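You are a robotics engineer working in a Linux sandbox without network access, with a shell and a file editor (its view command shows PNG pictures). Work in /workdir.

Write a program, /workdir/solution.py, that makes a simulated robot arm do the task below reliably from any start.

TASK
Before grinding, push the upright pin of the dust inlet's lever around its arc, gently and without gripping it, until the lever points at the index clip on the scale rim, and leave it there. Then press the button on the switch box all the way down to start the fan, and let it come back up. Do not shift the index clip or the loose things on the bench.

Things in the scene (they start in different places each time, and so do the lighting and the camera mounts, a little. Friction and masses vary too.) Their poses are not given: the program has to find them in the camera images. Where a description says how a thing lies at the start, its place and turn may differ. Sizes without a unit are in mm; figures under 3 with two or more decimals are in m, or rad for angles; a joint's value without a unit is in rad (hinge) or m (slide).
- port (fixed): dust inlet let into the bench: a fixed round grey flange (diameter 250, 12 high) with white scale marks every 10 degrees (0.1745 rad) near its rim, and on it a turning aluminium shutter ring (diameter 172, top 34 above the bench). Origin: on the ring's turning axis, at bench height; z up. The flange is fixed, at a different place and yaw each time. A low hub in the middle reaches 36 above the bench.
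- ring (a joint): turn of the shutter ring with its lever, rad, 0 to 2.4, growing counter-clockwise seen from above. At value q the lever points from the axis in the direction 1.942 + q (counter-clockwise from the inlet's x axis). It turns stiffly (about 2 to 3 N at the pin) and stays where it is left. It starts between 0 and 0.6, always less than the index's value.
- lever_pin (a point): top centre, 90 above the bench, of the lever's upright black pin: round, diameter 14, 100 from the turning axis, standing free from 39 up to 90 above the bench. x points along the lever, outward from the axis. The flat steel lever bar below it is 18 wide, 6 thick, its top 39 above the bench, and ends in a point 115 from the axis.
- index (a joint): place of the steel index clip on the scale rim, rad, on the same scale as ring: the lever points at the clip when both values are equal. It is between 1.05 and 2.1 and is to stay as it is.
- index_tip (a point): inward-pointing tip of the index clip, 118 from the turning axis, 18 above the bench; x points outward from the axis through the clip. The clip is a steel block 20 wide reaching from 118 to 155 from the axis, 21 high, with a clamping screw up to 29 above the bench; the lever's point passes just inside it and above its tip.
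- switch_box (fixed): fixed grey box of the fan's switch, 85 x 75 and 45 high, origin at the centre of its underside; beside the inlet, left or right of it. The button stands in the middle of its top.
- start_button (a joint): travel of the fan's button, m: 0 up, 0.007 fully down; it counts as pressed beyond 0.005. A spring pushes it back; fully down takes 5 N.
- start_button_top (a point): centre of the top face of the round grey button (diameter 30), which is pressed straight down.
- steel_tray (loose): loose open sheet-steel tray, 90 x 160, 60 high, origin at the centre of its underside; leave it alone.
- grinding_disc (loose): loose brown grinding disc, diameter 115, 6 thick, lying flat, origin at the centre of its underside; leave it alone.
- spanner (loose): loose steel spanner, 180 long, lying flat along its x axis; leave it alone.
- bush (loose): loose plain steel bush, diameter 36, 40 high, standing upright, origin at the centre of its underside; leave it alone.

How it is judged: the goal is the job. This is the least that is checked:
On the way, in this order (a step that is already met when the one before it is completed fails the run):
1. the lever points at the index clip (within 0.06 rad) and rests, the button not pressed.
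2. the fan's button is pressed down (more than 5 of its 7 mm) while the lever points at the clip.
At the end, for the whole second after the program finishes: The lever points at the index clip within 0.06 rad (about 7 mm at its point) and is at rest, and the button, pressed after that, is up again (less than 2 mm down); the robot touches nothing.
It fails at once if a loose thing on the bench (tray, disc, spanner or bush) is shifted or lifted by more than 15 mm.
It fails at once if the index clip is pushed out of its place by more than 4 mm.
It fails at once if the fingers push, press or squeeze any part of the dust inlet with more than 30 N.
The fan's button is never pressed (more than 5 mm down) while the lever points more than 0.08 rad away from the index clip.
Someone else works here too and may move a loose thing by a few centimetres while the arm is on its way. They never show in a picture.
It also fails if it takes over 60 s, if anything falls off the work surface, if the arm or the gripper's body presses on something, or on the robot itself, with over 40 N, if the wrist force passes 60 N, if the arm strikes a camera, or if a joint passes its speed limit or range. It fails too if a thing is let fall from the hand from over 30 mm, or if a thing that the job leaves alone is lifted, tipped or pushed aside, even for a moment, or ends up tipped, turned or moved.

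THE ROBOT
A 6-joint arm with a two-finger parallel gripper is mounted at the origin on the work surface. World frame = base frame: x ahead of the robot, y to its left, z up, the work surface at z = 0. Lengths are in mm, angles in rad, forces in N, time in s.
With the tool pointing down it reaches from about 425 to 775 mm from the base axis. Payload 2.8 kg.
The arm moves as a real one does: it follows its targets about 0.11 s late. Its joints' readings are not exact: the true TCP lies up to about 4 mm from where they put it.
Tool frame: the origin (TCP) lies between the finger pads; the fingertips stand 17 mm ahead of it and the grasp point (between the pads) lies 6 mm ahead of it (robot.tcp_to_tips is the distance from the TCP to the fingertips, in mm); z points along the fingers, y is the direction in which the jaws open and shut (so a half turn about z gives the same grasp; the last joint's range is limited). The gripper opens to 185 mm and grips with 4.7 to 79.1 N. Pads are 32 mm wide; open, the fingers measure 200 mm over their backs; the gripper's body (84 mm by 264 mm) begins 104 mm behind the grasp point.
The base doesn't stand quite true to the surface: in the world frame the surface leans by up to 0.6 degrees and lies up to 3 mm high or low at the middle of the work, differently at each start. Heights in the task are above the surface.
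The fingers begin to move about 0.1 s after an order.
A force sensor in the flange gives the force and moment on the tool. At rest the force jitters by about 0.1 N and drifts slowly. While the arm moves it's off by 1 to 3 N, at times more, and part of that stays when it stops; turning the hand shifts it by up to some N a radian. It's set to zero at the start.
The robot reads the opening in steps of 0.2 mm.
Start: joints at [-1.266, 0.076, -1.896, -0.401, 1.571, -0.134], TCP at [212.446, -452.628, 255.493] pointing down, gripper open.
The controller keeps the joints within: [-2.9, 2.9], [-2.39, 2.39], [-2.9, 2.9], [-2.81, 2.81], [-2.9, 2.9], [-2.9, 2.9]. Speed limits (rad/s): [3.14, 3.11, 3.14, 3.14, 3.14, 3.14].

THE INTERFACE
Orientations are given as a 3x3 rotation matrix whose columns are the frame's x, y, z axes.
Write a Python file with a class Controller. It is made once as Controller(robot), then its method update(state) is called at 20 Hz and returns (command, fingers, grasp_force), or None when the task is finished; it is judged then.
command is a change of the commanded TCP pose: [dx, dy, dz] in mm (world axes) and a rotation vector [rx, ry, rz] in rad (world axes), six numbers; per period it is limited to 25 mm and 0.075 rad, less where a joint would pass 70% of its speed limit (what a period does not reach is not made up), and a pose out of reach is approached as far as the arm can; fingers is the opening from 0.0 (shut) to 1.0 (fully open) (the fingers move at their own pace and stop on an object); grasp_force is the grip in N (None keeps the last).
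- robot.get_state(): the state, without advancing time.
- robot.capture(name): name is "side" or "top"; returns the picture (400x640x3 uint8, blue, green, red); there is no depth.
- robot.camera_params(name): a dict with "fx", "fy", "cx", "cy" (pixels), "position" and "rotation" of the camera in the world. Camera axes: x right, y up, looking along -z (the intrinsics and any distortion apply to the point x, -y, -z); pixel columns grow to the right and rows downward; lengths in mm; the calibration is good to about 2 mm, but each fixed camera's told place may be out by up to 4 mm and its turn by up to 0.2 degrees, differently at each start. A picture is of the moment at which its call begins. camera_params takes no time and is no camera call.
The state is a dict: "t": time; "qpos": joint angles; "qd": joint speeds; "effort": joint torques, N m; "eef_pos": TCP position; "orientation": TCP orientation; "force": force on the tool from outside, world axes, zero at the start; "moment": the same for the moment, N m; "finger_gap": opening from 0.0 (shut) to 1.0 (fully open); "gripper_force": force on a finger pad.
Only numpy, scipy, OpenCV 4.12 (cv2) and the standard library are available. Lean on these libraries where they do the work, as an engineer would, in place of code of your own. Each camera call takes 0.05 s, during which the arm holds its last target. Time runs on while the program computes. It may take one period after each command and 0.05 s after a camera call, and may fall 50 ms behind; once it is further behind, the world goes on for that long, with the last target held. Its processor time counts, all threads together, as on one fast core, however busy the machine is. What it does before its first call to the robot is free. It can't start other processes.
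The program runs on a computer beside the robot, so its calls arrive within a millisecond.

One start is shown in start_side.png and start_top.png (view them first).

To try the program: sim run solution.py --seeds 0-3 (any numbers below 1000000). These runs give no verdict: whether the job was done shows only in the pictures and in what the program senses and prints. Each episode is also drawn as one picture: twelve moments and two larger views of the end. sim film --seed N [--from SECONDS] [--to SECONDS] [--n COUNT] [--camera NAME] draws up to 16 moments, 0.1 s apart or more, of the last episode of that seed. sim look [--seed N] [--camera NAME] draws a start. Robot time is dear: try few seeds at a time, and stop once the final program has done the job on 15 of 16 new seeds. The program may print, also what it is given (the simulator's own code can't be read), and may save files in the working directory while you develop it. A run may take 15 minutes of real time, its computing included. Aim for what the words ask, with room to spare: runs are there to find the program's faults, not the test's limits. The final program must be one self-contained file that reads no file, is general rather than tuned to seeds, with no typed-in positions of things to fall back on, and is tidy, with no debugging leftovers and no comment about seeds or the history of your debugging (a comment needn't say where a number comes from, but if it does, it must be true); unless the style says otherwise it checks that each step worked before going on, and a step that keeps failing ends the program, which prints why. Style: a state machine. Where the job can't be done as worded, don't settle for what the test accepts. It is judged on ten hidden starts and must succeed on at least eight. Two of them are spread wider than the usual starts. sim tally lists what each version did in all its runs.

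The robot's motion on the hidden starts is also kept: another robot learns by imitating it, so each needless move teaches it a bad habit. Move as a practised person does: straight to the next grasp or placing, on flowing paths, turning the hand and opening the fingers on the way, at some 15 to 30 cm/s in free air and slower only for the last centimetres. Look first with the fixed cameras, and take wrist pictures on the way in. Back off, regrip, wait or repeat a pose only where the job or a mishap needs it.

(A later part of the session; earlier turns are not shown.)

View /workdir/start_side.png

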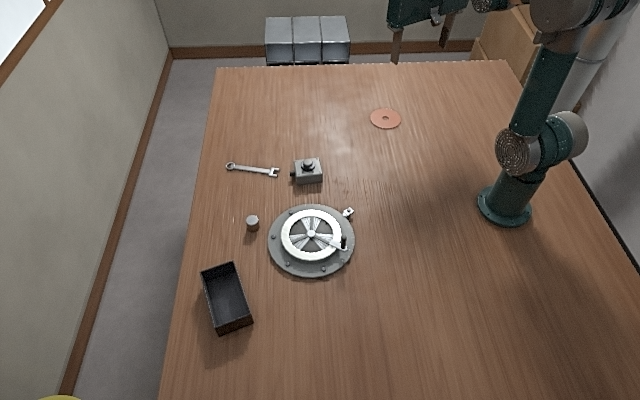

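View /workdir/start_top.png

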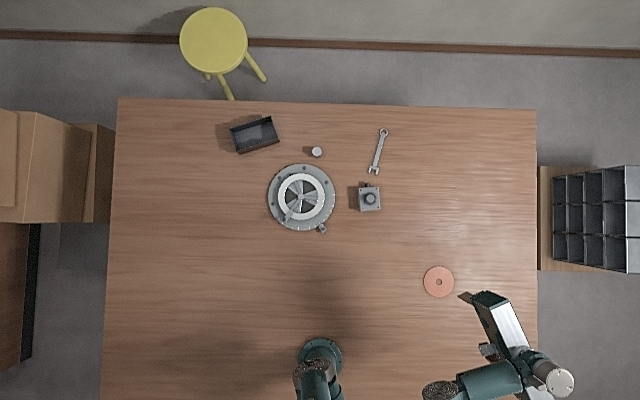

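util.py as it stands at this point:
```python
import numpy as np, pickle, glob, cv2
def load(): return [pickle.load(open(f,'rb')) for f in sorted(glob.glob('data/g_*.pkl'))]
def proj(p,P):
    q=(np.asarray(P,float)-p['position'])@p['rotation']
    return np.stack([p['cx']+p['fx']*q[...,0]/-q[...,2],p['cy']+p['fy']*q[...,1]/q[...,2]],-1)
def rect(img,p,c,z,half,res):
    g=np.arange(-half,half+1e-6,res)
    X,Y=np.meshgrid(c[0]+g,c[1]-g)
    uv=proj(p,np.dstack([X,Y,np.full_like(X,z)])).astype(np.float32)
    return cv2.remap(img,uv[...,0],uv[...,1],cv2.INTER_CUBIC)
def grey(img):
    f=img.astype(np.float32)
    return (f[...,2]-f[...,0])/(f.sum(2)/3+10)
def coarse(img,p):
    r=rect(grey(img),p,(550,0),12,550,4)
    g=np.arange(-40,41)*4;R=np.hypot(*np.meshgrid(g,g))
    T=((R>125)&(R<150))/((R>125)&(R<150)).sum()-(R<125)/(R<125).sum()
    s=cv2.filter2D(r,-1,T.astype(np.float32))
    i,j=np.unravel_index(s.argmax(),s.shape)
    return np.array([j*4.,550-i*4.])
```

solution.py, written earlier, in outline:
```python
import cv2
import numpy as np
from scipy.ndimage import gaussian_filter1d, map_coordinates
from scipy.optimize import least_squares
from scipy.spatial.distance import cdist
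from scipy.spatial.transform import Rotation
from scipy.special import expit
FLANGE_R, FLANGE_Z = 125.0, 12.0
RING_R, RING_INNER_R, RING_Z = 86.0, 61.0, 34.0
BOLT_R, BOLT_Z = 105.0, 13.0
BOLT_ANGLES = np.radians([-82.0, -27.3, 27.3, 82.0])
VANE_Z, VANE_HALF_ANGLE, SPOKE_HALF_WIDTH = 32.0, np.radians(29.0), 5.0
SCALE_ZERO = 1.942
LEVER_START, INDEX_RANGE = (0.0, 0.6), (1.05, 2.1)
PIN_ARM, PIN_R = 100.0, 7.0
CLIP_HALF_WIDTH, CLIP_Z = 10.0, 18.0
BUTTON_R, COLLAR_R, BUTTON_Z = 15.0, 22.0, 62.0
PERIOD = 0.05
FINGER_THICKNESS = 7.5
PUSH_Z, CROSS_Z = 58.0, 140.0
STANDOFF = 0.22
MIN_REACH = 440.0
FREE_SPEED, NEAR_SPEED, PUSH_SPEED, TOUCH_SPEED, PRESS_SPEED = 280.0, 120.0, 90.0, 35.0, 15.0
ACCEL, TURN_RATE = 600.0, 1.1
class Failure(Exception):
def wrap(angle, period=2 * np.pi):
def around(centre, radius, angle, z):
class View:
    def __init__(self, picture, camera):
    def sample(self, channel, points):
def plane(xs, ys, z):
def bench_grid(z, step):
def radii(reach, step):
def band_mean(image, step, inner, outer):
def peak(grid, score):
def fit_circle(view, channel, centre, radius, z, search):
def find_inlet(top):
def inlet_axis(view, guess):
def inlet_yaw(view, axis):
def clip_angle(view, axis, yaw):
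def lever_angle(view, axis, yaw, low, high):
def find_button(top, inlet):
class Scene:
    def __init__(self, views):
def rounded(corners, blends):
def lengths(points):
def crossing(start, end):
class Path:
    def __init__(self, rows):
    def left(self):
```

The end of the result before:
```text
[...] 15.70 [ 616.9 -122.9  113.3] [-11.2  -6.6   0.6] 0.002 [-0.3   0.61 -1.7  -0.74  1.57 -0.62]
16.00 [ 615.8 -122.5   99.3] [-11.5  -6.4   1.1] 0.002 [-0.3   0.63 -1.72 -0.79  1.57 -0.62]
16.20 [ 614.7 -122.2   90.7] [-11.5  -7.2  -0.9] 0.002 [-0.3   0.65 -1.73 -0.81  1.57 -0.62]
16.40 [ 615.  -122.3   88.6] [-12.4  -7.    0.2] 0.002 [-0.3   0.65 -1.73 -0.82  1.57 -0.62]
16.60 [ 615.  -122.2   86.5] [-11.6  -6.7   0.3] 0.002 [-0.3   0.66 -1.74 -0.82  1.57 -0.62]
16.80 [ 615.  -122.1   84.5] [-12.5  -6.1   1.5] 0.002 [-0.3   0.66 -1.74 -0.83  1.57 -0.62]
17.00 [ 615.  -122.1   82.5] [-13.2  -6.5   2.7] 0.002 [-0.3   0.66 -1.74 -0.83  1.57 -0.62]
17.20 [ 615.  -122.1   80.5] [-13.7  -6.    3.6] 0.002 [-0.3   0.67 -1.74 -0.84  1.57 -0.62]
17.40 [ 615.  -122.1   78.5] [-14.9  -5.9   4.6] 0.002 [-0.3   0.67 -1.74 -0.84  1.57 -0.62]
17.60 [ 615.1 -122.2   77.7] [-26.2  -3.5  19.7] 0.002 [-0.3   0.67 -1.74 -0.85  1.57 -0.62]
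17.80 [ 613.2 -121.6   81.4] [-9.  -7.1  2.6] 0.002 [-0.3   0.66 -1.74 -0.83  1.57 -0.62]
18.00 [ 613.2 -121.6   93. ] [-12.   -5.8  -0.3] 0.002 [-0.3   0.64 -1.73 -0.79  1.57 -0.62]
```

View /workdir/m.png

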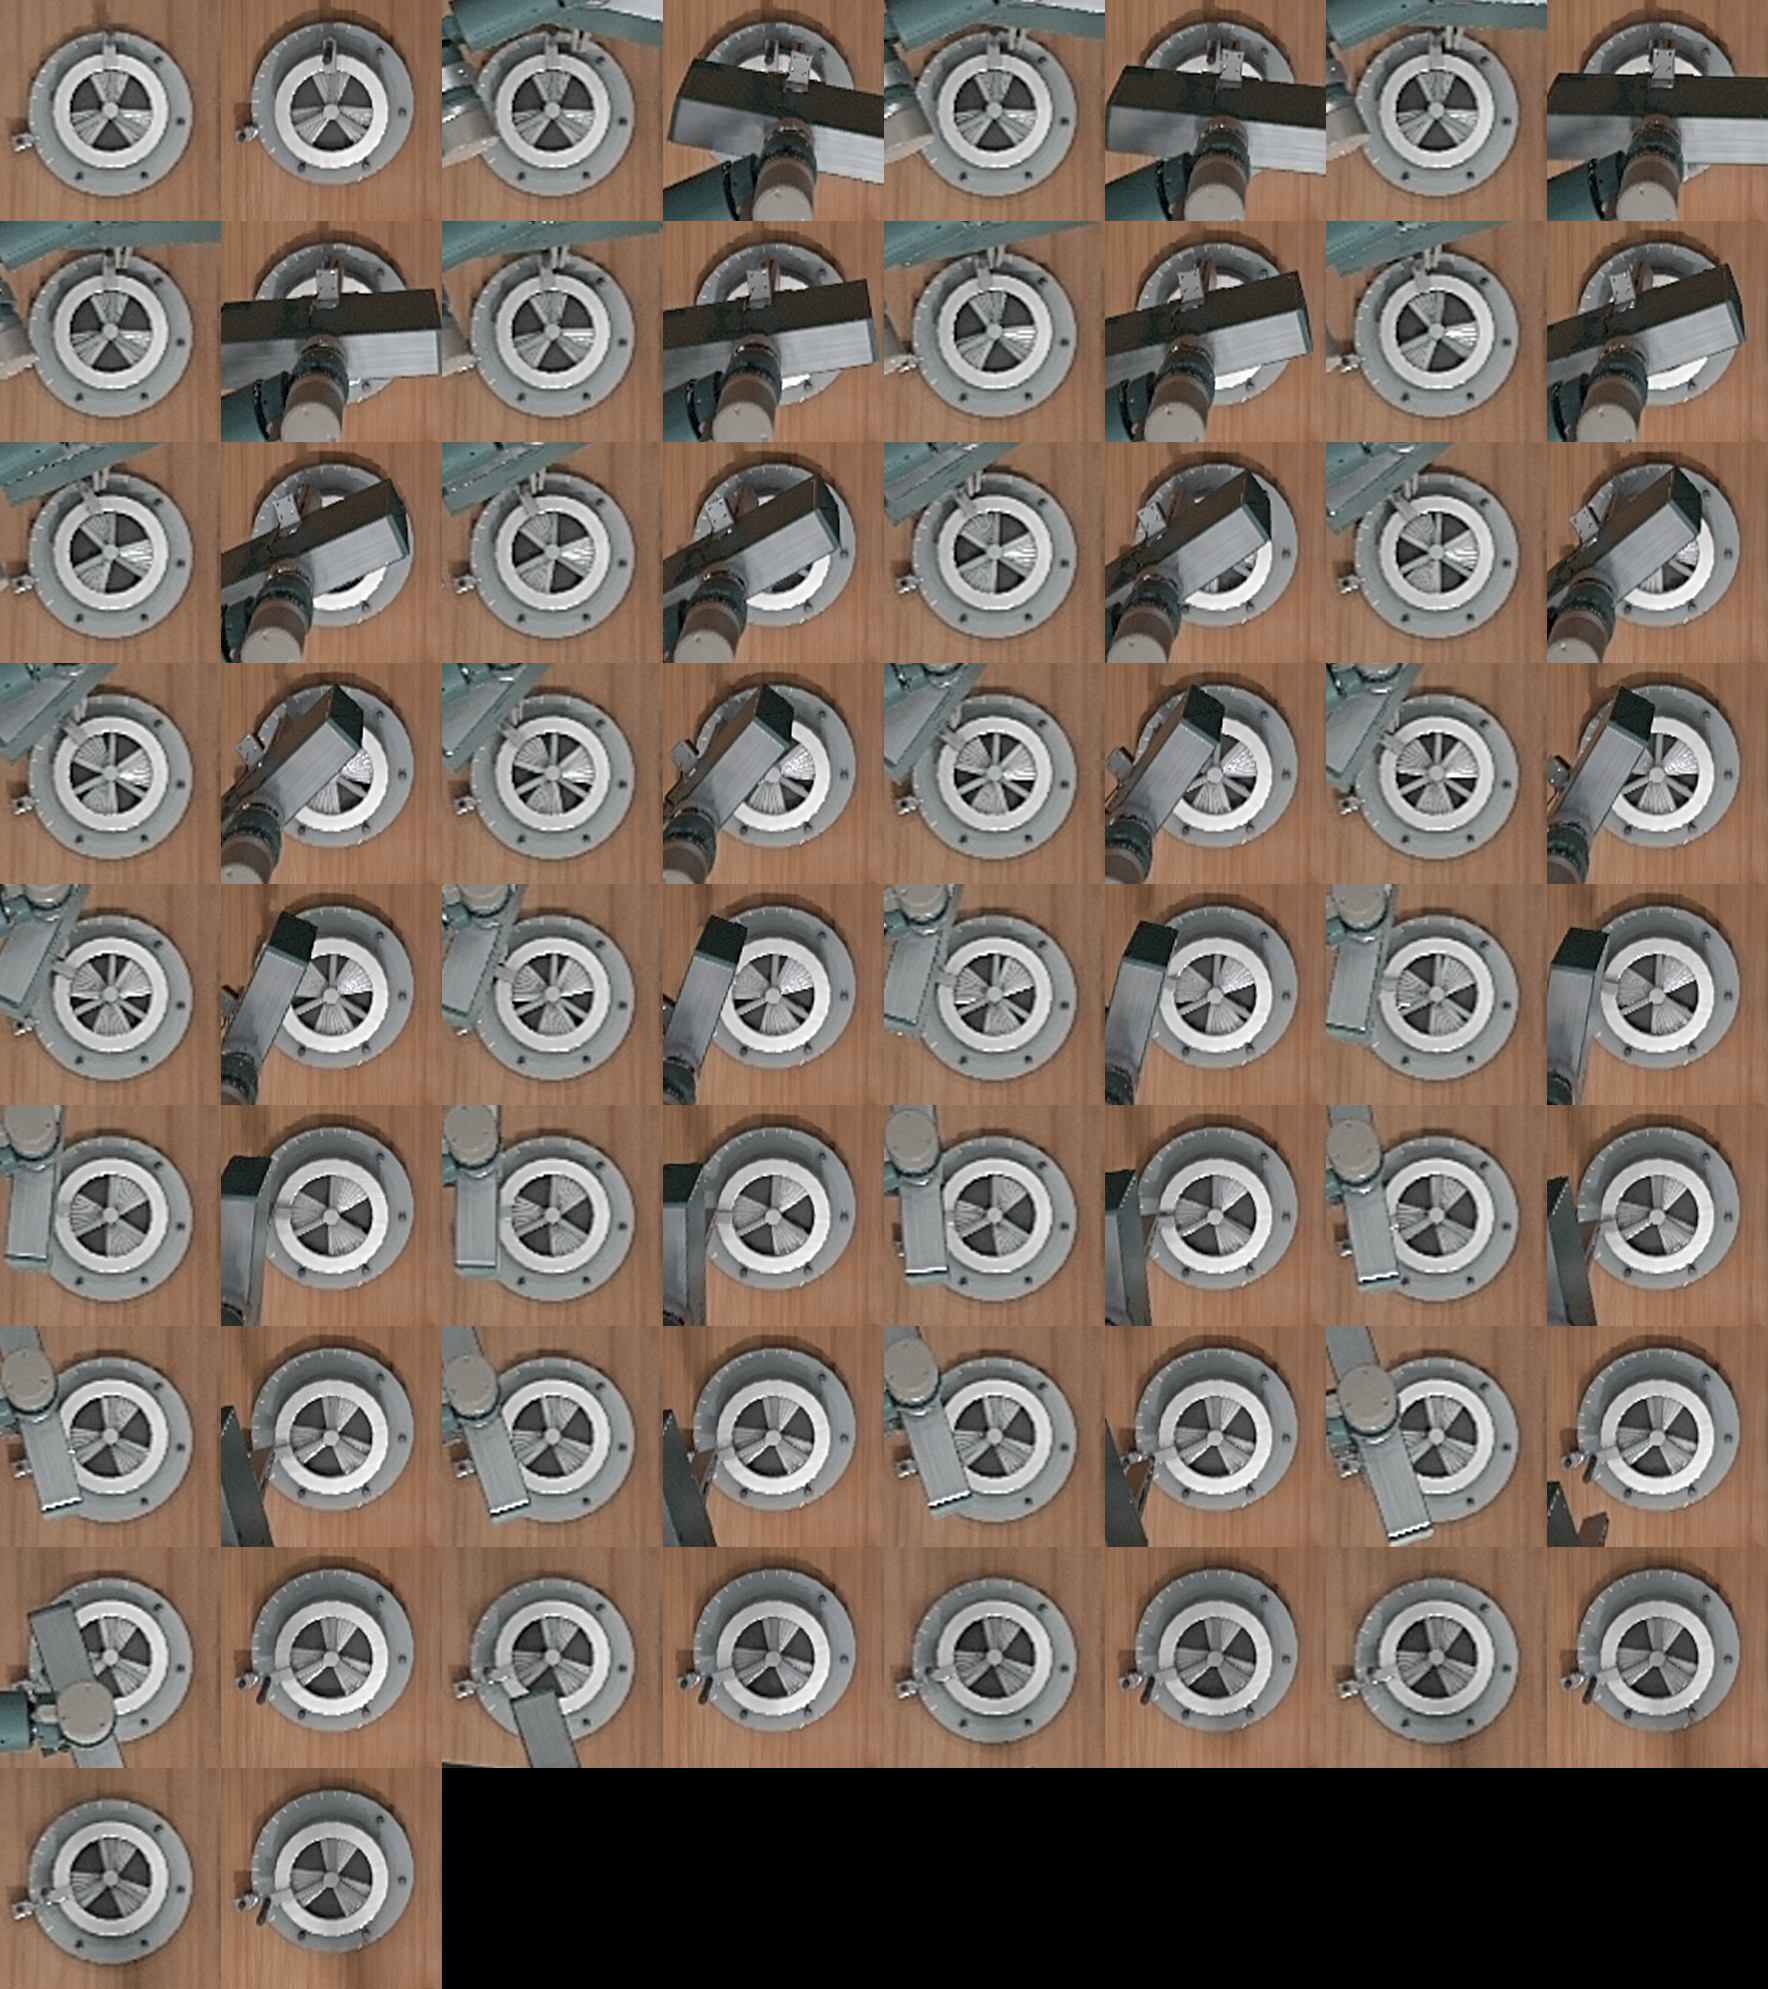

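```bash
cd /workdir; cat > t6.py <<'E'
from util import *
from solution import *
from scipy.optimize import minimize
d=pickle.load(open(sorted(glob.glob('data/p_*'))[0],'rb'));sc=d['sc']
def psi(st):
    p=st['eef_pos'][:2]-sc['axis'];return np.arctan2(p[1],p[0])%(2*np.pi)+np.arcsin(14.5/np.hypot(*p))
rows=[];items=[]
r=np.arange(30.0, 56.0, 3.0)[:, None];phi = np.radians(np.arange(0, 360, 1.5));third=2*np.pi/3
for k,(n,st,im) in enumerate(d['pics']):
    a=psi(st)
    if 1<k<54 and a>1.7 and (n=='top' and a<3.3 or n=='side' and a>2.85):
        v=View(im,d['cams'][n]);items.append((n,a,v,sc['axes'][n]))
        rows.append(v.sample(v.light,around(sc['axes'][n],np.arange(15,62,1.)[:,None],a+np.radians(np.arange(-60,300,.3)),32)))
cv2.imwrite('p.png',np.vstack(rows).astype(np.uint8))
def prep(v,ax,z):
    seen = v.sample(v.light, around(ax, r, phi, z))
    seen = np.clip(seen, *np.percentile(seen, [15, 70]))
    return seen-gaussian_filter1d(seen.mean(0), 30, mode="wrap")
def fit(seen,a0,p):
    angles=a0+np.arange(-.1,.16,.003)
    vanes = expit((r * (p[0] - np.abs(wrap(phi - angles[:, None, None], third)))+p[1])/p[4])
    spokes = expit((p[2] - r * np.abs(wrap(phi - sc['yaw']-p[3], third)))/p[4])
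    return peak(angles,1-cdist((1-(1-vanes)*(1-spokes)).reshape(len(angles),-1),seen.reshape(1,-1),'correlation')[:,0])
for z in (30,32,34):
  S=[prep(v,ax,z) for n,a,v,ax in items]
  f=minimize(lambda p:-np.mean([fit(s,i[1],p)[1] for s,i in zip(S[::2],items[::2])]),[.45,1,5,.01,1],method='Nelder-Mead',options=dict(maxfev=200));print(z,f.x,f.fun)
  print([(i[0][0],round(float(i[1]),2),*np.round(np.array(fit(s,i[1],f.x))-[i[1],0],3).tolist()) for s,i in zip(S,items)])
E
python3 t6.py
```

View /workdir/p.png

```text
30 [5.05700853e-01 2.06904568e+00 4.53092740e+00 1.83400272e-03
 6.91534633e-01] -0.9429611601510696
[('t', 1.7, -0.016, 0.969), ('t', 1.79, -0.016, 0.963), ('t', 1.88, -0.01, 0.96), ('t', 1.97, -0.019, 0.971), ('t', 2.06, -0.034, 0.974), ('t', 2.15, -0.028, 0.972), ('t', 2.24, -0.022, 0.97), ('t', 2.33, -0.025, 0.966), ('t', 2.41, -0.031, 0.962), ('t', 2.5, -0.031, 0.959), ('t', 2.6, -0.031, 0.955), ('t', 2.69, -0.031, 0.943), ('t', 2.78, -0.028, 0.936), ('t', 2.87, -0.034, 0.945), ('s', 2.89, -0.034, 0.92), ('t', 2.96, -0.04, 0.957), ('s', 2.98, -0.037, 0.93), ('t', 3.04, -0.025, 0.968), ('s', 3.07, -0.031, 0.929), ('t', 3.13, -0.016, 0.966), ('s', 3.16, -0.028, 0.929), ('t', 3.22, -0.025, 0.959), ('s', 3.24, -0.025, 0.931), ('s', 3.33, -0.01, 0.931), ('s', 3.42, -0.004, 0.92), ('s', 3.46, -0.001, 0.915), ('s', 3.4, 0.056, 0.916)]
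32 [0.51970162 1.47756699 4.67545414 0.00470509 0.75006205] -0.9432038742512124
[('t', 1.7, -0.019, 0.964), ('t', 1.79, -0.016, 0.958), ('t', 1.88, -0.01, 0.955), ('t', 1.97, -0.019, 0.968), ('t', 2.06, -0.034, 0.973), ('t', 2.15, -0.028, 0.969), ('t', 2.24, -0.019, 0.966), ('t', 2.33, -0.025, 0.96), ('t', 2.41, -0.028, 0.956), ('t', 2.5, -0.028, 0.951), ('t', 2.6, -0.031, 0.947), ('t', 2.69, -0.031, 0.935), ('t', 2.78, -0.031, 0.928), ('t', 2.87, -0.034, 0.938), ('s', 2.89, -0.034, 0.941), ('t', 2.96, -0.04, 0.953), ('s', 2.98, -0.037, 0.941), ('t', 3.04, -0.025, 0.966), ('s', 3.07, -0.031, 0.939), ('t', 3.13, -0.019, 0.963), ('s', 3.16, -0.028, 0.939), ('t', 3.22, -0.025, 0.952), ('s', 3.24, -0.025, 0.934), ('s', 3.33, -0.01, 0.927), ('s', 3.42, -0.004, 0.913), ('s', 3.46, -0.001, 0.909), ('s', 3.4, 0.056, 0.909)]
34 [5.01926537e-01 2.11189767e+00 4.67193105e+00 1.69336132e-03
 7.42933184e-01] -0.9373253026181635
[('t', 1.7, -0.019, 0.961), ('t', 1.79, -0.016, 0.955), ('t', 1.88, -0.01, 0.953), ('t', 1.97, -0.019, 0.967), ('t', 2.06, -0.031, 0.971), ('t', 2.15, -0.025, 0.967), ('t', 2.24, -0.022, 0.962), ('t', 2.33, -0.025, 0.952), ('t', 2.41, -0.028, 0.946), ('t', 2.5, -0.028, 0.939), ('t', 2.6, -0.031, 0.933), ('t', 2.69, -0.028, 0.922), ('t', 2.78, -0.031, 0.915), ('t', 2.87, -0.034, 0.927), ('s', 2.89, -0.034, 0.942), ('t', 2.96, -0.04, 0.947), ('s', 2.98, -0.037, 0.94), ('t', 3.04, -0.028, 0.961), ('s', 3.07, -0.028, 0.937), ('t', 3.13, -0.019, 0.958), ('s', 3.16, -0.025, 0.939), ('t', 3.22, -0.025, 0.946), ('s', 3.24, -0.028, 0.928), ('s', 3.33, -0.01, 0.915), ('s', 3.42, -0.004, 0.9), ('s', 3.46, -0.001, 0.894), ('s', 3.4, 0.056, 0.894)]
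```

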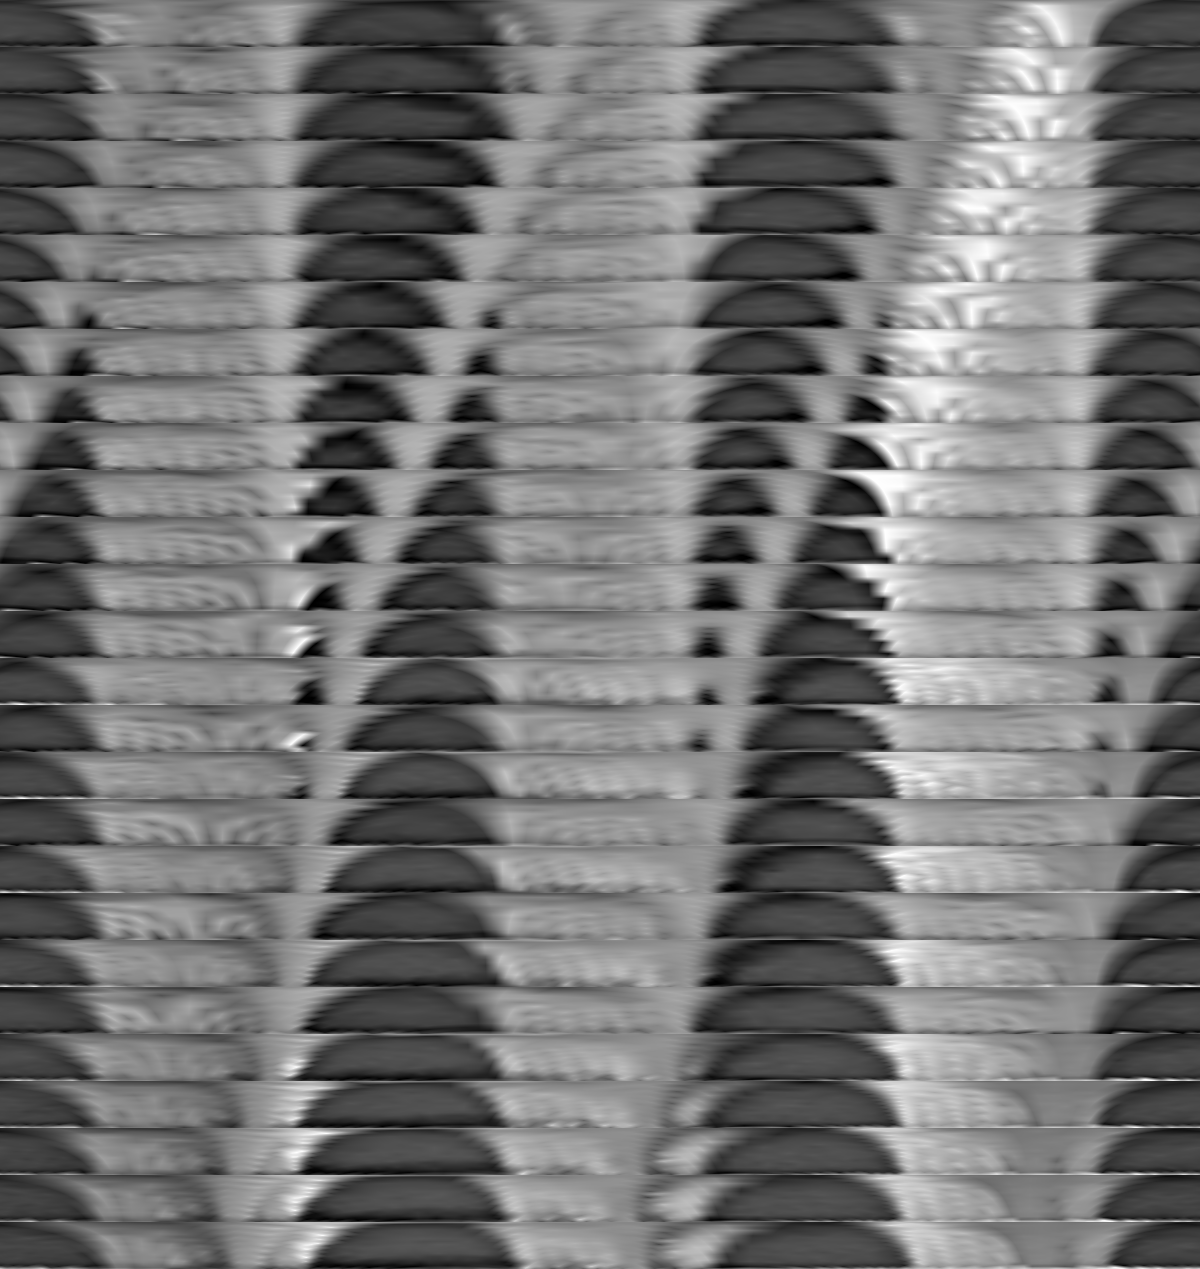

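```bash
cd /workdir; cat > solution.py <<'E'
"""Push the dust inlet's lever round to the index clip, then press the fan's button.

Units are mm, rad, N and s. A pose is (x, y, height of the fingertips, yaw): the tool
points down and yaw is the direction in which the jaws open. The fingers stay shut;
the flat back of one pushes the pin, and their tips press the button.

States: look, approach, push, check_lever, go_to_button, press, release.
"""
from itertools import product

import cv2
import numpy as np
from scipy.ndimage import gaussian_filter1d, map_coordinates
from scipy.optimize import least_squares
from scipy.signal import find_peaks
from scipy.spatial.distance import cdist
from scipy.special import expit

# Dust inlet.
FLANGE_R, FLANGE_Z = 125.0, 12.0
RING_R, RING_INNER_R, RING_Z = 86.0, 61.0, 34.0
BOLT_R, BOLT_Z = 105.0, 13.0
BOLT_ANGLES = np.radians([-82.0, -27.3, 27.3, 82.0])
VANE_Z, VANE_HALF_ANGLE, VANE_LIP, SPOKE_HALF_WIDTH = 32.0, 0.515, 1.7, 4.6
VANE_PITCH = 2 * np.pi / 3
SCALE_ZERO = 1.942
LEVER_START, INDEX_RANGE = (0.0, 0.6), (1.05, 2.1)
PIN_ARM, PIN_R = 100.0, 7.0
CLIP_HALF_WIDTH, CLIP_Z = 10.0, 18.0

# Button.
BUTTON_R, COLLAR_R, BUTTON_Z, BUTTON_TRAVEL = 15.0, 22.0, 66.0, 7.0

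# Hand. Its outline is a set of boxes: (half x, half y, bottom, top) above the fingertips.
FINGER_THICKNESS, GRIP_FORCE = 7.5, 20.0
HAND_OUTLINE = [(20, 16, 0, 115), (46, 136, 110, 200), (50, 50, 200, 340)]
PIN_OFFSET = FINGER_THICKNESS + PIN_R
ARC_R = np.hypot(PIN_ARM, PIN_OFFSET)

# Motion.
PERIOD, MAX_STEP, MAX_TURN = 0.05, 24.0, 0.07
MIN_REACH, WRIST_RANGE = 435.0, 2.75
PUSH_Z, HOVER_Z, CROSS_Z = 58.0, BUTTON_Z + 11, 135.0
FREE_SPEED, PUSH_SPEED, TOUCH_SPEED = 280.0, 90.0, 35.0
PRESS_SPEED, SEAT_SPEED = 22.0, 7.0
ACCEL, TURN_RATE = 600.0, 1.1
STANDOFF = 0.22     # the finger comes down this far round the arc behind the pin
OVERRUN = 0.2       # the most by which finger and lever may differ while they touch

# Checks.
AIM_TOLERANCE, PRESS_TOLERANCE = 0.025, 0.04
MIN_MATCH, MIN_IN_VIEW = 0.65, 0.55
BUMP_FORCE, SPRING_FORCE, SEATED_FORCE = 12.0, 2.5, 8.0
MAX_TRIES, TIME_LIMIT = 3, 55.0


class Failure(Exception):
    """A step did not work."""


# ---------------------------------------------------------------- perception

def wrap(angle, period=2 * np.pi):
    return (angle + period / 2) % period - period / 2


def around(centre, radius, angle, z):
    """Points at height z in polar coordinates about centre; arguments broadcast."""
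    return np.stack(np.broadcast_arrays(centre[0] + radius * np.cos(angle),
                                        centre[1] + radius * np.sin(angle), z), axis=-1)


def project(camera, points):
    """Pixel (column, row) of world points."""
    local = (points - camera["position"]) @ camera["rotation"]
    return np.stack([camera["cx"] - camera["fx"] * local[..., 0] / local[..., 2],
                     camera["cy"] + camera["fy"] * local[..., 1] / local[..., 2]], axis=-1)


def lookup(image, camera, points):
    pixels = project(camera, points)
    return map_coordinates(image, [pixels[..., 1], pixels[..., 0]], order=1, mode="nearest")


class View:
    """One camera picture, as channels to be looked up by world points."""

    def __init__(self, picture, camera):
        self.camera = camera
        colour = picture.astype(np.float32)
        self.light = cv2.cvtColor(colour, cv2.COLOR_BGR2GRAY)
        self.log_light = np.log(self.light + 20)
        # High on the wooden bench, even in shadow; near zero on grey things.
        self.wood = (colour[..., 2] - colour[..., 0]) / (self.light + 10)

    def sample(self, channel, points):
        return lookup(channel, self.camera, points)


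def bench_grid(z, step):
    """Points at height z over the bench ahead of the robot."""
    xs, ys = np.arange(180, 960, step), np.arange(-640, 640, step)
    return np.stack(np.broadcast_arrays(xs[:, None], ys, z), axis=-1)


def band_mean(image, step, inner, outer):
    """Mean of a bench image over the ring between two radii about each of its points."""
    ticks = np.arange(-(outer // step), outer // step + 1) * step
    r = np.hypot(ticks[:, None], ticks)
    mask = ((r >= inner) & (r <= outer)).astype(np.float32)
    return cv2.filter2D(image, -1, mask / mask.sum())


def peak(places, score):
    best = np.unravel_index(score.argmax(), score.shape)
    return places[best], score[best]


def fit_circle(view, channel, centre, radius, z, search):
    """Centre and radius of the circular edge at which channel rises outward."""
    angles = np.radians(np.arange(0, 360, 4))
    r = radius + np.arange(-search, search + 0.1, 0.5)
    rays = view.sample(channel, around(centre, r, angles[:, None], z))
    slope = gaussian_filter1d(rays, 2, axis=1, order=1)
    edge = around(centre, r[slope.argmax(1)], angles, z)[:, :2]
    strength = slope.max(1)
    weight = np.clip(strength / max(np.percentile(strength, 65), 1e-6), 0, 1) ** 2
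    fit = least_squares(lambda p: weight * (np.hypot(*(edge - p[:2]).T) - p[2]),
                        [*centre, radius], loss="cauchy")
    return fit.x[:2], fit.x[2]


def find_inlet(top):
    """Rough centre of the flange: a grey disc with wood all round it."""
    step = 4
    grid = bench_grid(FLANGE_Z, step)
    wood = top.sample(top.wood, grid)
    score = band_mean(wood, step, FLANGE_R, FLANGE_R + 25) - band_mean(wood, step, 0, FLANGE_R)
    return peak(grid, score)[0][:2]


def inlet_axis(view, guess):
    """The turning axis where this camera sees it, or None if its circles do not agree."""
    rim, _ = fit_circle(view, view.wood, guess, FLANGE_R, FLANGE_Z, 18)
    outer, _ = fit_circle(view, -view.log_light, rim, RING_R, RING_Z, 8)
    inner, _ = fit_circle(view, view.log_light, rim, RING_INNER_R, RING_Z, 8)
    centres = np.array([rim, outer, inner])
    axis = np.median(centres, axis=0)
    return axis if np.median(np.linalg.norm(centres - axis, axis=1)) < 1.5 else None


def yaw_candidates(view, axis):
    """The likeliest (direction, score) of the inlet's x axis, from its four dark bolts."""
    angles = np.radians(np.arange(-180, 180, 0.5))
    ring = view.sample(view.log_light, around(axis, BOLT_R + np.c_[-3:4], angles, BOLT_Z)).mean(0)
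    dark = np.clip(gaussian_filter1d(ring, 4, order=2, mode="wrap"), 0, None)
    bolts = np.interp(angles[:, None] + BOLT_ANGLES, angles, dark, period=2 * np.pi)
    score = np.sqrt(bolts).sum(1)
    peaks = find_peaks(np.r_[score[-1], score, score[0]], distance=20)[0] - 1
    return [(angles[i], score[i]) for i in peaks[np.argsort(score[peaks])[-3:]]]


def clip_angle(view, axis, yaw):
    """Direction of the index clip, a grey block outside the flange, and its contrast."""
    angles = yaw + SCALE_ZERO + np.arange(INDEX_RANGE[0] - 0.15, INDEX_RANGE[1] + 0.15, 0.003)
    r = np.arange(133.0, 153.0, 3.0)[:, None, None]
    across = np.arange(-19.0, 20.0, 2.0)
    wood = view.sample(view.wood, around(axis, r, angles[:, None] + across / r, CLIP_Z)).mean(0)
    template = expit((np.abs(across) - CLIP_HALF_WIDTH) / 2)
    template -= template.mean()
    return peak(angles, wood @ template / (template @ template))


SHUTTER_R, SHUTTER_PHI = np.meshgrid(np.arange(31.0, 56.0, 3.0),
                                     np.radians(np.arange(0, 360, 1.5)), indexing="ij")


def shutter_in_view(camera, axis, state, tcp_to_tips):
    """Which of the shutter's sample points the hand does not hide from a camera."""
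    turn = state["orientation"]
    tips = state["eef_pos"] + tcp_to_tips * turn[:, 2]
    hidden = np.zeros((400, 640), np.uint8)
    for half_x, half_y, bottom, top in HAND_OUTLINE:
        box = np.array(list(product((-half_x, half_x), (-half_y, half_y), (-bottom, -top))))
        pixels = project(camera, tips + box @ turn.T).round().astype(np.int32)
        cv2.fillConvexPoly(hidden, cv2.convexHull(pixels), 255)
    return lookup(hidden, camera, around(axis, SHUTTER_R, SHUTTER_PHI, VANE_Z)) == 0


def lever_angle(view, axis, yaw, near, spread, in_view):
    """Direction of the lever within spread of near, and how well it matches (up to 1).

    The lever lies along the middle of one of the shutter's three light vanes. The
    windows between them are dark, except where the flange's three spokes cross them.
    """
    r, phi = SHUTTER_R[in_view], SHUTTER_PHI[in_view]
    seen = view.sample(view.light, around(axis, r, phi, VANE_Z))
    # Even out glare that slopes across the shutter, and cut off the highlights.
    slope = np.column_stack([np.ones_like(phi), r * np.cos(phi), r * np.sin(phi)])
    seen = seen - slope[:, 1:] @ np.linalg.lstsq(slope, seen)[0][1:] * in_view.all()
    seen = np.clip(seen, *np.percentile(seen, [15, 70]))
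    unspoked = expit((r * np.abs(wrap(phi - yaw, VANE_PITCH)) - SPOKE_HALF_WIDTH) / 0.75)

    def best(angles):
        off_vane = r * (np.abs(wrap(phi - angles[:, None], VANE_PITCH)) - VANE_HALF_ANGLE)
        dark = expit((off_vane - VANE_LIP) / 0.75) * unspoked
        return peak(angles, cdist(dark, seen[None], "correlation")[:, 0] - 1)

    rough, _ = best(near + np.arange(-spread, spread, 0.04))
    return best(rough + np.arange(-0.04, 0.041, 0.0025))


def find_button(top, inlet):
    """Centre of the button: a light disc in a dark collar, on a grey box amid wood."""
    step = 3
    grid = bench_grid(BUTTON_Z - 12, step)
    wood = top.sample(top.wood, grid)
    box = band_mean(wood, step, 62, 75) - band_mean(wood, step, 0, 36)
    light = top.sample(top.log_light, grid)
    collar = (np.minimum(band_mean(light, step, 0, 11), band_mean(light, step, 26, 35))
              - band_mean(light, step, BUTTON_R + 1, COLLAR_R))
    beside = np.linalg.norm(grid[..., :2] - inlet, axis=-1) > FLANGE_R + 35
    guess, score = peak(grid, np.clip(box, 0, None) * np.clip(collar, 0, None) * beside)
    centre, radius = fit_circle(top, -top.log_light, guess[:2], BUTTON_R, BUTTON_Z, 6)
    if score < 0.02 or abs(radius - BUTTON_R) > 3:
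        raise Failure("the fan's button is not to be seen")
    return centre


class Scene:
    """The inlet, its clip and lever, and the button, from the first two pictures.

    Each camera measures angles about the axis as it sees it itself (`axes`), so that
    the error in its told place cancels; `axis` is the estimate that the arm uses.
    """

    def __init__(self, top, side):
        axis = inlet_axis(top, find_inlet(top))
        if axis is None:
            raise Failure("the dust inlet is not to be seen")
        self.axes, shift = {"top": axis}, 0
        side_axis = inlet_axis(side, axis)
        if side_axis is not None:
            self.axes["side"] = side_axis
            # The bench's unknown height makes the slanting side view less sure along y.
            shift = (side_axis - axis) * [0.5, 0.3]
        self.axis = axis + shift
        self.button = find_button(top, axis) + shift

        # The pin can pass for a bolt, so the shutter's pattern has to agree as well.
        fits = []
        for yaw, score in yaw_candidates(top, axis):
            lever, match = lever_angle(top, axis, yaw, yaw + SCALE_ZERO + np.mean(LEVER_START),
                                       np.ptp(LEVER_START) / 2 + 0.15, SHUTTER_R > 0)
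            fits.append((score * match, match, yaw, lever))
        _, match, self.yaw, self.lever = max(fits)
        if match < MIN_MATCH:
            raise Failure("the lever is not to be seen")
        self.clip, contrast = clip_angle(top, axis, self.yaw)
        if contrast < 0.08:
            raise Failure("the index clip is not to be seen")


# -------------------------------------------------------------------- motion

def lengths(points):
    return np.r_[0, np.cumsum(np.linalg.norm(np.diff(points[:, :3], axis=0), axis=1))]


def rounded(corners, blends):
    """Dense points along a polyline whose corners are cut by parabolas.

    blends gives, for each inner corner, the shares of the legs before and after it
    that its parabola takes up.
    """
    corners = np.array(corners, float)
    t = np.linspace(0, 1, 80)[:, None]
    curves = [b + (1 - t) ** 2 * before * (a - b) + t ** 2 * after * (c - b)
              for a, b, c, (before, after) in zip(corners, corners[1:], corners[2:], blends)]
    return np.vstack([corners[:1], *curves, corners[-1:]])


def hop(start, back_off, end, run_out=None):
    """Points of one sweep from start, over the pin's height, and straight down to end.

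    A low hand first rises, moving back_off sideways to clear what it touched. The
    sweep bows outward only as far as the arm's inner reach demands. With a run_out,
    it curves on to that point instead of ending at end.
    """
    corners, blends = [start], []
    if start[2] < CROSS_Z - 20:
        clear = start[:2] + back_off
        corners += [np.r_[clear, start[2] + 8], np.r_[clear, CROSS_Z]]
        blends += [(0.7, 0.15), (0.5, 0.5)]
    above = np.r_[end[:2], CROSS_Z]
    middle = (corners[-1] + above) / 2
    outward = np.r_[middle[:2] / np.hypot(*middle[:2]), 0]
    tail = [above, end] if run_out is None else [above, end, run_out]
    blends += [(0.5 if blends else 1.0, 0.6), (0.4, 0.7), (0.2, 1.0)]
    least = min(MIN_REACH, np.hypot(*corners[-1][:2]) - 3, np.hypot(*end[:2]) - 12)
    for bow in range(0, 400, 10):
        points = rounded([*corners, middle + bow * outward, *tail], blends)
        if np.hypot(*points[points[:, 2] > CROSS_Z - 20, :2].T).min() >= least:
            break
    return points


def free_rows(points, first_yaw, last_yaw):
    """Path rows that turn the hand on the way, and are slower where the hand is low."""
    along = lengths(points)
    share = np.clip(along / along[-1] / 0.9, 0, 1)
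    yaw = first_yaw + (last_yaw - first_yaw) * share ** 2 * (3 - 2 * share)
    speed = np.interp(points[:, 2], [PUSH_Z, CROSS_Z - 20], [2 * TOUCH_SPEED, FREE_SPEED])
    return np.column_stack([points, yaw, speed])


class Path:
    """Runs along rows of (x, y, z, yaw, speed limit), braking for bends and for `stop`."""

    def __init__(self, rows):
        along = lengths(rows)
        self.length = along[-1]
        self.s, ds = np.linspace(0, self.length, int(self.length) + 3, retstep=True)
        table = np.column_stack([np.interp(self.s, along, column) for column in rows.T])
        self.poses = table[:, :4]
        heading = np.gradient(table[:, :3], ds, axis=0)
        bend = np.linalg.norm(gaussian_filter1d(heading, 3, axis=0, order=1), axis=1) / ds
        turn = np.abs(np.gradient(table[:, 3], ds))
        limit = np.min([table[:, 4], np.sqrt(ACCEL / (bend + 1e-9)), TURN_RATE / (turn + 1e-9)], 0)
        braking = np.minimum.accumulate((limit ** 2 + 2 * ACCEL * self.s)[::-1])[::-1]
        self.limit = np.sqrt(braking - 2 * ACCEL * self.s)
        self.at, self.speed, self.stop = 0.0, 0.0, self.length

    @property
    def left(self):
        return max(self.stop - self.at, 0.0)

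    def advance(self, duration):
        dt = duration / 10
        for _ in range(10):
            self.speed = min(self.speed + ACCEL * dt, np.interp(self.at, self.s, self.limit),
                             np.sqrt(ACCEL * self.left))
            self.at += min(self.speed * dt, self.left)
        return np.array([np.interp(self.at, self.s, column) for column in self.poses.T])


# ------------------------------------------------------------- state machine

class Controller:
    """Each state is a generator that yields a pose per period and returns the next state."""

    def __init__(self, robot):
        self.robot = robot
        self.cameras = {name: robot.camera_params(name) for name in ("top", "side")}
        self.state = robot.get_state()
        jaws = self.state["orientation"][:, 1]
        self.pose = np.r_[self.tips, np.arctan2(jaws[1], jaws[0])]  # as commanded
        self.commanded_at = self.state["t"]
        self.usual_force = self.state["force"]
        self.tries = {}
        self.scene = self.path = None
        self.lever = None       # where the lever was last seen
        self.sense = 1          # +1 for a counter-clockwise push, -1 for a clockwise one
        self.lead = 0.0         # lever's seen angle less the angle the arm's readings give
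        self.machine = self.run()

    def update(self, state):
        self.state = state
        # The sensor's zero moves as the hand turns, so a bump is a sudden change.
        self.usual_force = self.usual_force + 0.15 * (state["force"] - self.usual_force)
        target = next(self.machine, None)
        if target is None:
            return None
        step = target - self.pose
        step /= max(1, np.linalg.norm(step[:3]) / MAX_STEP, abs(step[3]) / MAX_TURN)
        self.pose = self.pose + step
        self.commanded_at = self.robot.get_state()["t"]
        return [*step[:3], 0.0, 0.0, step[3]], 0.0, GRIP_FORCE

    def run(self):
        current = self.look
        try:
            while current:
                if self.state["t"] > TIME_LIMIT:
                    raise Failure("out of time")
                current = yield from current()
            print("Done: the lever points at the clip and the button was pressed and let go.")
        except Failure as failure:
            print(f"Stopped in {current.__name__}: {failure}")
            yield from self.rise(CROSS_Z)

    # States.

    def look(self):
        """Find everything with the fixed cameras."""
        try:
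            self.scene = Scene(self.view("top"), self.view("side"))
        except Failure as failure:
            yield self.pose
            return self.retry(self.look, str(failure))
        self.lever = self.scene.lever
        return self.approach

    def approach(self):
        """Sweep down behind the pin, on a path that runs on round the arc."""
        back_off = self.back_off()
        self.sense = 1 if self.scene.clip > self.lever else -1
        begin = self.lever - self.lead - self.sense * STANDOFF
        arc = np.linspace(begin + self.sense * 0.1, self.scene.clip + self.sense * OVERRUN, 200)
        behind = self.finger_place(arc)
        yaws = self.arc_yaws(arc, behind)
        # Slow where the finger meets the pin and where the lever nears the clip.
        room = np.minimum(self.sense * (arc + self.lead - self.lever) - 0.05,
                          self.sense * (self.scene.clip - arc - self.lead) - 0.1)
        speed = np.interp(room, [0, 0.15], [TOUCH_SPEED, PUSH_SPEED])
        sweep = hop(self.pose[:3], back_off, self.finger_place(begin), behind[0])
        self.path = Path(np.vstack([free_rows(sweep, self.pose[3], yaws[0]),
                                    np.column_stack([behind, yaws, speed])]))
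        self.aim()
        while self.path.at < lengths(sweep)[-1]:
            if self.pose[2] < CROSS_Z - 20 and self.state["finger_gap"] > 0.03:
                raise Failure("the fingers did not shut")
            if self.pose[2] < CROSS_Z - 20 and self.bumped():
                return self.retry(self.go_to_button, "the hand met something on its way down")
            yield self.along_path()
        if np.linalg.norm(self.tips - self.pose[:3]) > 20:
            raise Failure("the arm does not reach the pin")
        return self.push

    def push(self):
        """Push the pin round, correcting where to stop from a few glances at the lever."""
        travel = abs(self.scene.clip - self.lever)
        glances = [left for left in (travel / 2 if travel > 0.8 else np.inf, 0.25, 0.1)
                   if left < travel - 0.15]
        while self.path.left > 0:
            if self.bumped():
                return self.retry(self.go_to_button, "the push was blocked")
            if glances and self.path.left < glances[0] * ARC_R:
                glances.pop(0)
                pushed = self.finger_angle()
                if self.see_lever(pushed):
                    if abs(self.lever - pushed) > OVERRUN:
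                        return self.retry(self.approach, "the finger lost the pin")
                    self.lead = self.lever - pushed
                    self.aim()
            yield self.along_path()
        return self.check_lever

    def check_lever(self):
        """With the hand at rest, see whether the lever needs more or has gone too far."""
        yield from self.settle()
        if not self.see_lever(self.scene.clip):
            return self.go_to_button  # which looks again, with the hand out of the way
        short = self.sense * (self.scene.clip - self.lever)
        if -PRESS_TOLERANCE + 0.005 < short < AIM_TOLERANCE:
            return self.go_to_button
        if 0 < short * ARC_R < self.path.length - self.path.at:
            self.path.stop = self.path.at + short * ARC_R
            return self.retry(self.push, "the lever stopped short of the clip")
        self.lead = np.clip(self.lever - self.finger_angle(), -OVERRUN / 2, OVERRUN / 2)
        return self.retry(self.approach, "the lever does not point at the clip")

    def go_to_button(self):
        """Leave the pin for the button, and confirm the lever's place on the way down."""
        hover = np.r_[self.scene.button, HOVER_Z]
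        rows = free_rows(hop(self.pose[:3], self.back_off(), hover), self.pose[3], self.pose[3])
        rows[-1, 4] = PRESS_SPEED
        self.path = Path(np.vstack([rows, rows[-1] - [0, 0, 3, 0, 0]]))
        while self.path.left > 3:
            yield self.along_path()
        while not self.see_lever(self.scene.clip):
            self.retry(self.go_to_button, "the lever is not to be seen")
            yield self.pose
        if abs(self.scene.clip - self.lever) > PRESS_TOLERANCE:
            return self.retry(self.approach, "the lever does not point at the clip")
        return self.press

    def press(self):
        """Go down, slowly once the spring is felt, until the button meets its stop."""
        heights, forces = [], []
        force, speed = 0.0, PRESS_SPEED
        while force < SEATED_FORCE and self.pose[2] > BUTTON_Z - BUTTON_TRAVEL - 12:
            yield self.pose - [0, 0, speed * PERIOD, 0]
            heights.append(self.tips[2])
            forces.append(self.state["force"][2])
            unloaded = np.median(forces[:5])
            force = forces[-1] - unloaded
            speed = SEAT_SPEED if force > SPRING_FORCE else PRESS_SPEED
        # A button pushes back before its stop; the collar or the box would not.
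        above_stop = np.array(heights) - heights[-1]
        spring = np.array(forces)[(above_stop > 1) & (above_stop < 4)] - unloaded
        if force < SEATED_FORCE or not spring.size or spring.mean() < SPRING_FORCE / 2:
            yield from self.rise(HOVER_Z + 5)
            yield from self.settle()
            return self.retry(self.press, "the button was not felt to go down to its stop")
        return self.release

    def release(self):
        """Lift clear, so that the button comes back up."""
        yield from self.rise(BUTTON_Z + 35)
        yield from self.settle()
        if self.tips[2] < HOVER_Z:
            raise Failure("the hand did not come off the button")
        return None

    # Helpers of the states.

    def retry(self, state, reason):
        """Return state, unless this has gone wrong too often."""
        self.tries[reason] = self.tries.get(reason, 0) + 1
        if self.tries[reason] > MAX_TRIES:
            raise Failure(reason)
        print(f"Trying again: {reason}")
        return state

    @property
    def tips(self):
        return self.state["eef_pos"] - [0, 0, self.robot.tcp_to_tips]

    def bumped(self):
        return np.linalg.norm(self.state["force"] - self.usual_force) > BUMP_FORCE

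    def view(self, name):
        return View(self.robot.capture(name), self.cameras[name])

    def see_lever(self, near):
        """Update self.lever, with the camera that the hand hides least; True if seen."""
        axes = self.scene.axes
        in_view = {name: shutter_in_view(self.cameras[name], axes[name], self.state,
                                         self.robot.tcp_to_tips) for name in axes}
        for name in sorted(axes, key=lambda name: -min(in_view[name].mean(), 0.9)):
            if in_view[name].mean() < MIN_IN_VIEW:
                break
            angle, match = lever_angle(self.view(name), axes[name], self.scene.yaw,
                                       near, VANE_PITCH / 2, in_view[name])
            if match > MIN_MATCH:
                self.lever = angle
                return True
        return False

    def finger_place(self, angle):
        """Where the fingertips are while they push a pin that stands at angle."""
        behind = self.sense * np.arctan2(PIN_OFFSET, PIN_ARM)
        return around(self.scene.axis, ARC_R, angle - behind, PUSH_Z)

    def finger_angle(self):
        """The pin's angle according to the arm's readings, if the finger touches it."""
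        x, y = self.tips[:2] - self.scene.axis
        angle = np.arctan2(y, x) + self.sense * np.arctan2(PIN_OFFSET, PIN_ARM)
        return self.scene.clip + wrap(angle - self.scene.clip)

    def arc_yaws(self, arc, places):
        """Yaws that keep a finger's back square to the arc: the nearest the wrist allows."""
        nearest = arc - arc[0] + self.pose[3] + wrap(arc[0] + np.pi / 2 - self.pose[3], np.pi)
        swing = np.arctan2(places[:, 1], places[:, 0]) - np.arctan2(self.pose[1], self.pose[0])
        for yaws in sorted((nearest + turn for turn in (0, -np.pi, np.pi)),
                           key=lambda yaws: abs(yaws[0] - self.pose[3])):
            wrist = self.state["qpos"][5] + swing - (yaws - self.pose[3])
            if np.abs(wrist).max() < WRIST_RANGE:
                return yaws
        raise Failure("the wrist cannot follow the arc")

    def aim(self):
        """Set the push to end where the lever will point at the clip."""
        self.path.stop = self.path.length - (OVERRUN + self.sense * self.lead) * ARC_R

    def back_off(self):
        """A short step back round the arc, away from the pin."""
        angle = self.finger_angle()
        return 7 * self.sense * np.array([np.sin(angle), -np.cos(angle)])

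    def along_path(self):
        """The next pose on the path, making up for the time that a picture took."""
        elapsed = self.robot.get_state()["t"] - self.commanded_at
        return self.path.advance(np.clip(elapsed, PERIOD, 2 * PERIOD) if self.path.speed else PERIOD)

    def rise(self, height):
        if self.pose[2] < height - 1:
            ends = np.array([self.pose[:3], [*self.pose[:2], height]])
            self.path = Path(free_rows(ends, self.pose[3], self.pose[3]))
            while self.path.left > 0:
                yield self.along_path()

    def settle(self):
        """Hold still while the arm catches up with its target."""
        for _ in range(3):
            yield self.pose
E
cat > t7.py <<'E'
from util import load
import solution as S
from solution import *
def pin(v,c,a0):
    a=a0+np.arange(-.2,.2,.002);z=np.arange(44,84,4.)[:,None,None]
    P=around(c,100,a[:,None],z)
    d=v.camera['position'][:2]-around(c,100,a0,0)[:2];n=np.array([-d[1],d[0],0])/np.hypot(*d)
    off=np.arange(-11,11.1,1)
    L=v.sample(v.log_light,P+off[:,None]*n).mean(0)
    T=expit(abs(off)-7);T-=T.mean()
    return a[(L@T).argmax()]
if __name__=='__main__':
  for d in load():
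    V={n:View(d[n][0],d[n+'_p']) for n in('top','side')}
    s=Scene(V['top'],V['side']);z=s.yaw+SCALE_ZERO;f=lambda x:np.round(x,3)
    pn=pin(V['side'],s.axes['side'],s.lever)
    print('q %.2f'%(s.lever-z),s.button.round(),'vane-pin',*[f(np.array(lever_angle(V[n],s.axes[n],s.yaw,z+.3,1,SHUTTER_R>0))-[pn,0]) for n in V],f(yaw_candidates(V['top'],s.axes['top'])).tolist())
E
python3 t7.py
```

```text
q 0.24 [ 614. -121.] vane-pin [-0.002  0.963] [0.003 0.925] [[-1.545, 0.392], [0.367, 0.4], [-0.593, 0.505]]
q 0.47 [433. 208.] vane-pin [0.06  0.937] [0.073 0.914] [[-0.428, 0.219], [1.457, 0.27], [0.515, 0.326]]
q 0.57 [ 640. -106.] vane-pin [0.012 0.956] [0.022 0.944] [[-1.457, 0.413], [0.445, 0.427], [-0.497, 0.52]]
q 0.56 [562. 170.] vane-pin [0.034 0.938] [-0.003  0.896] [[0.681, 0.389], [-1.222, 0.442], [-0.271, 0.541]]
q 0.31 [ 654. -151.] vane-pin [-0.008  0.965] [0.005 0.908] [[-1.475, 0.412], [0.428, 0.422], [-0.524, 0.501]]
q 0.35 [476. 195.] vane-pin [-0.016  0.962] [-0.008  0.599] [[1.047, 0.318], [-0.864, 0.378], [0.096, 0.452]]
q 0.32 [432. 268.] vane-pin [0.    0.957] [-0.002  0.782] [[0.62, 0.404], [-1.292, 0.41], [-0.34, 0.521]]
q 0.11 [456. -61.] vane-pin [0.006 0.936] [0.014 0.913] [[1.3, 0.29], [-0.611, 0.353], [0.34, 0.431]]
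q 0.33 [ 559. -141.] vane-pin [-0.01   0.961] [-0.002  0.919] [[-1.117, 0.348], [0.803, 0.377], [-0.157, 0.43]]
q 0.58 [479. 257.] vane-pin [0.062 0.971] [0.08  0.898] [[1.257, 0.353], [-0.637, 0.387], [0.314, 0.488]]
q 0.36 [443. -85.] vane-pin [0.004 0.964] [0.004 0.927] [[0.393, 0.384], [-1.527, 0.385], [-0.567, 0.496]]
q 0.19 [ 488. -273.] vane-pin [-0.004  0.949] [0.001 0.876] [[-1.388, 0.274], [0.524, 0.279], [-0.419, 0.367]]
```

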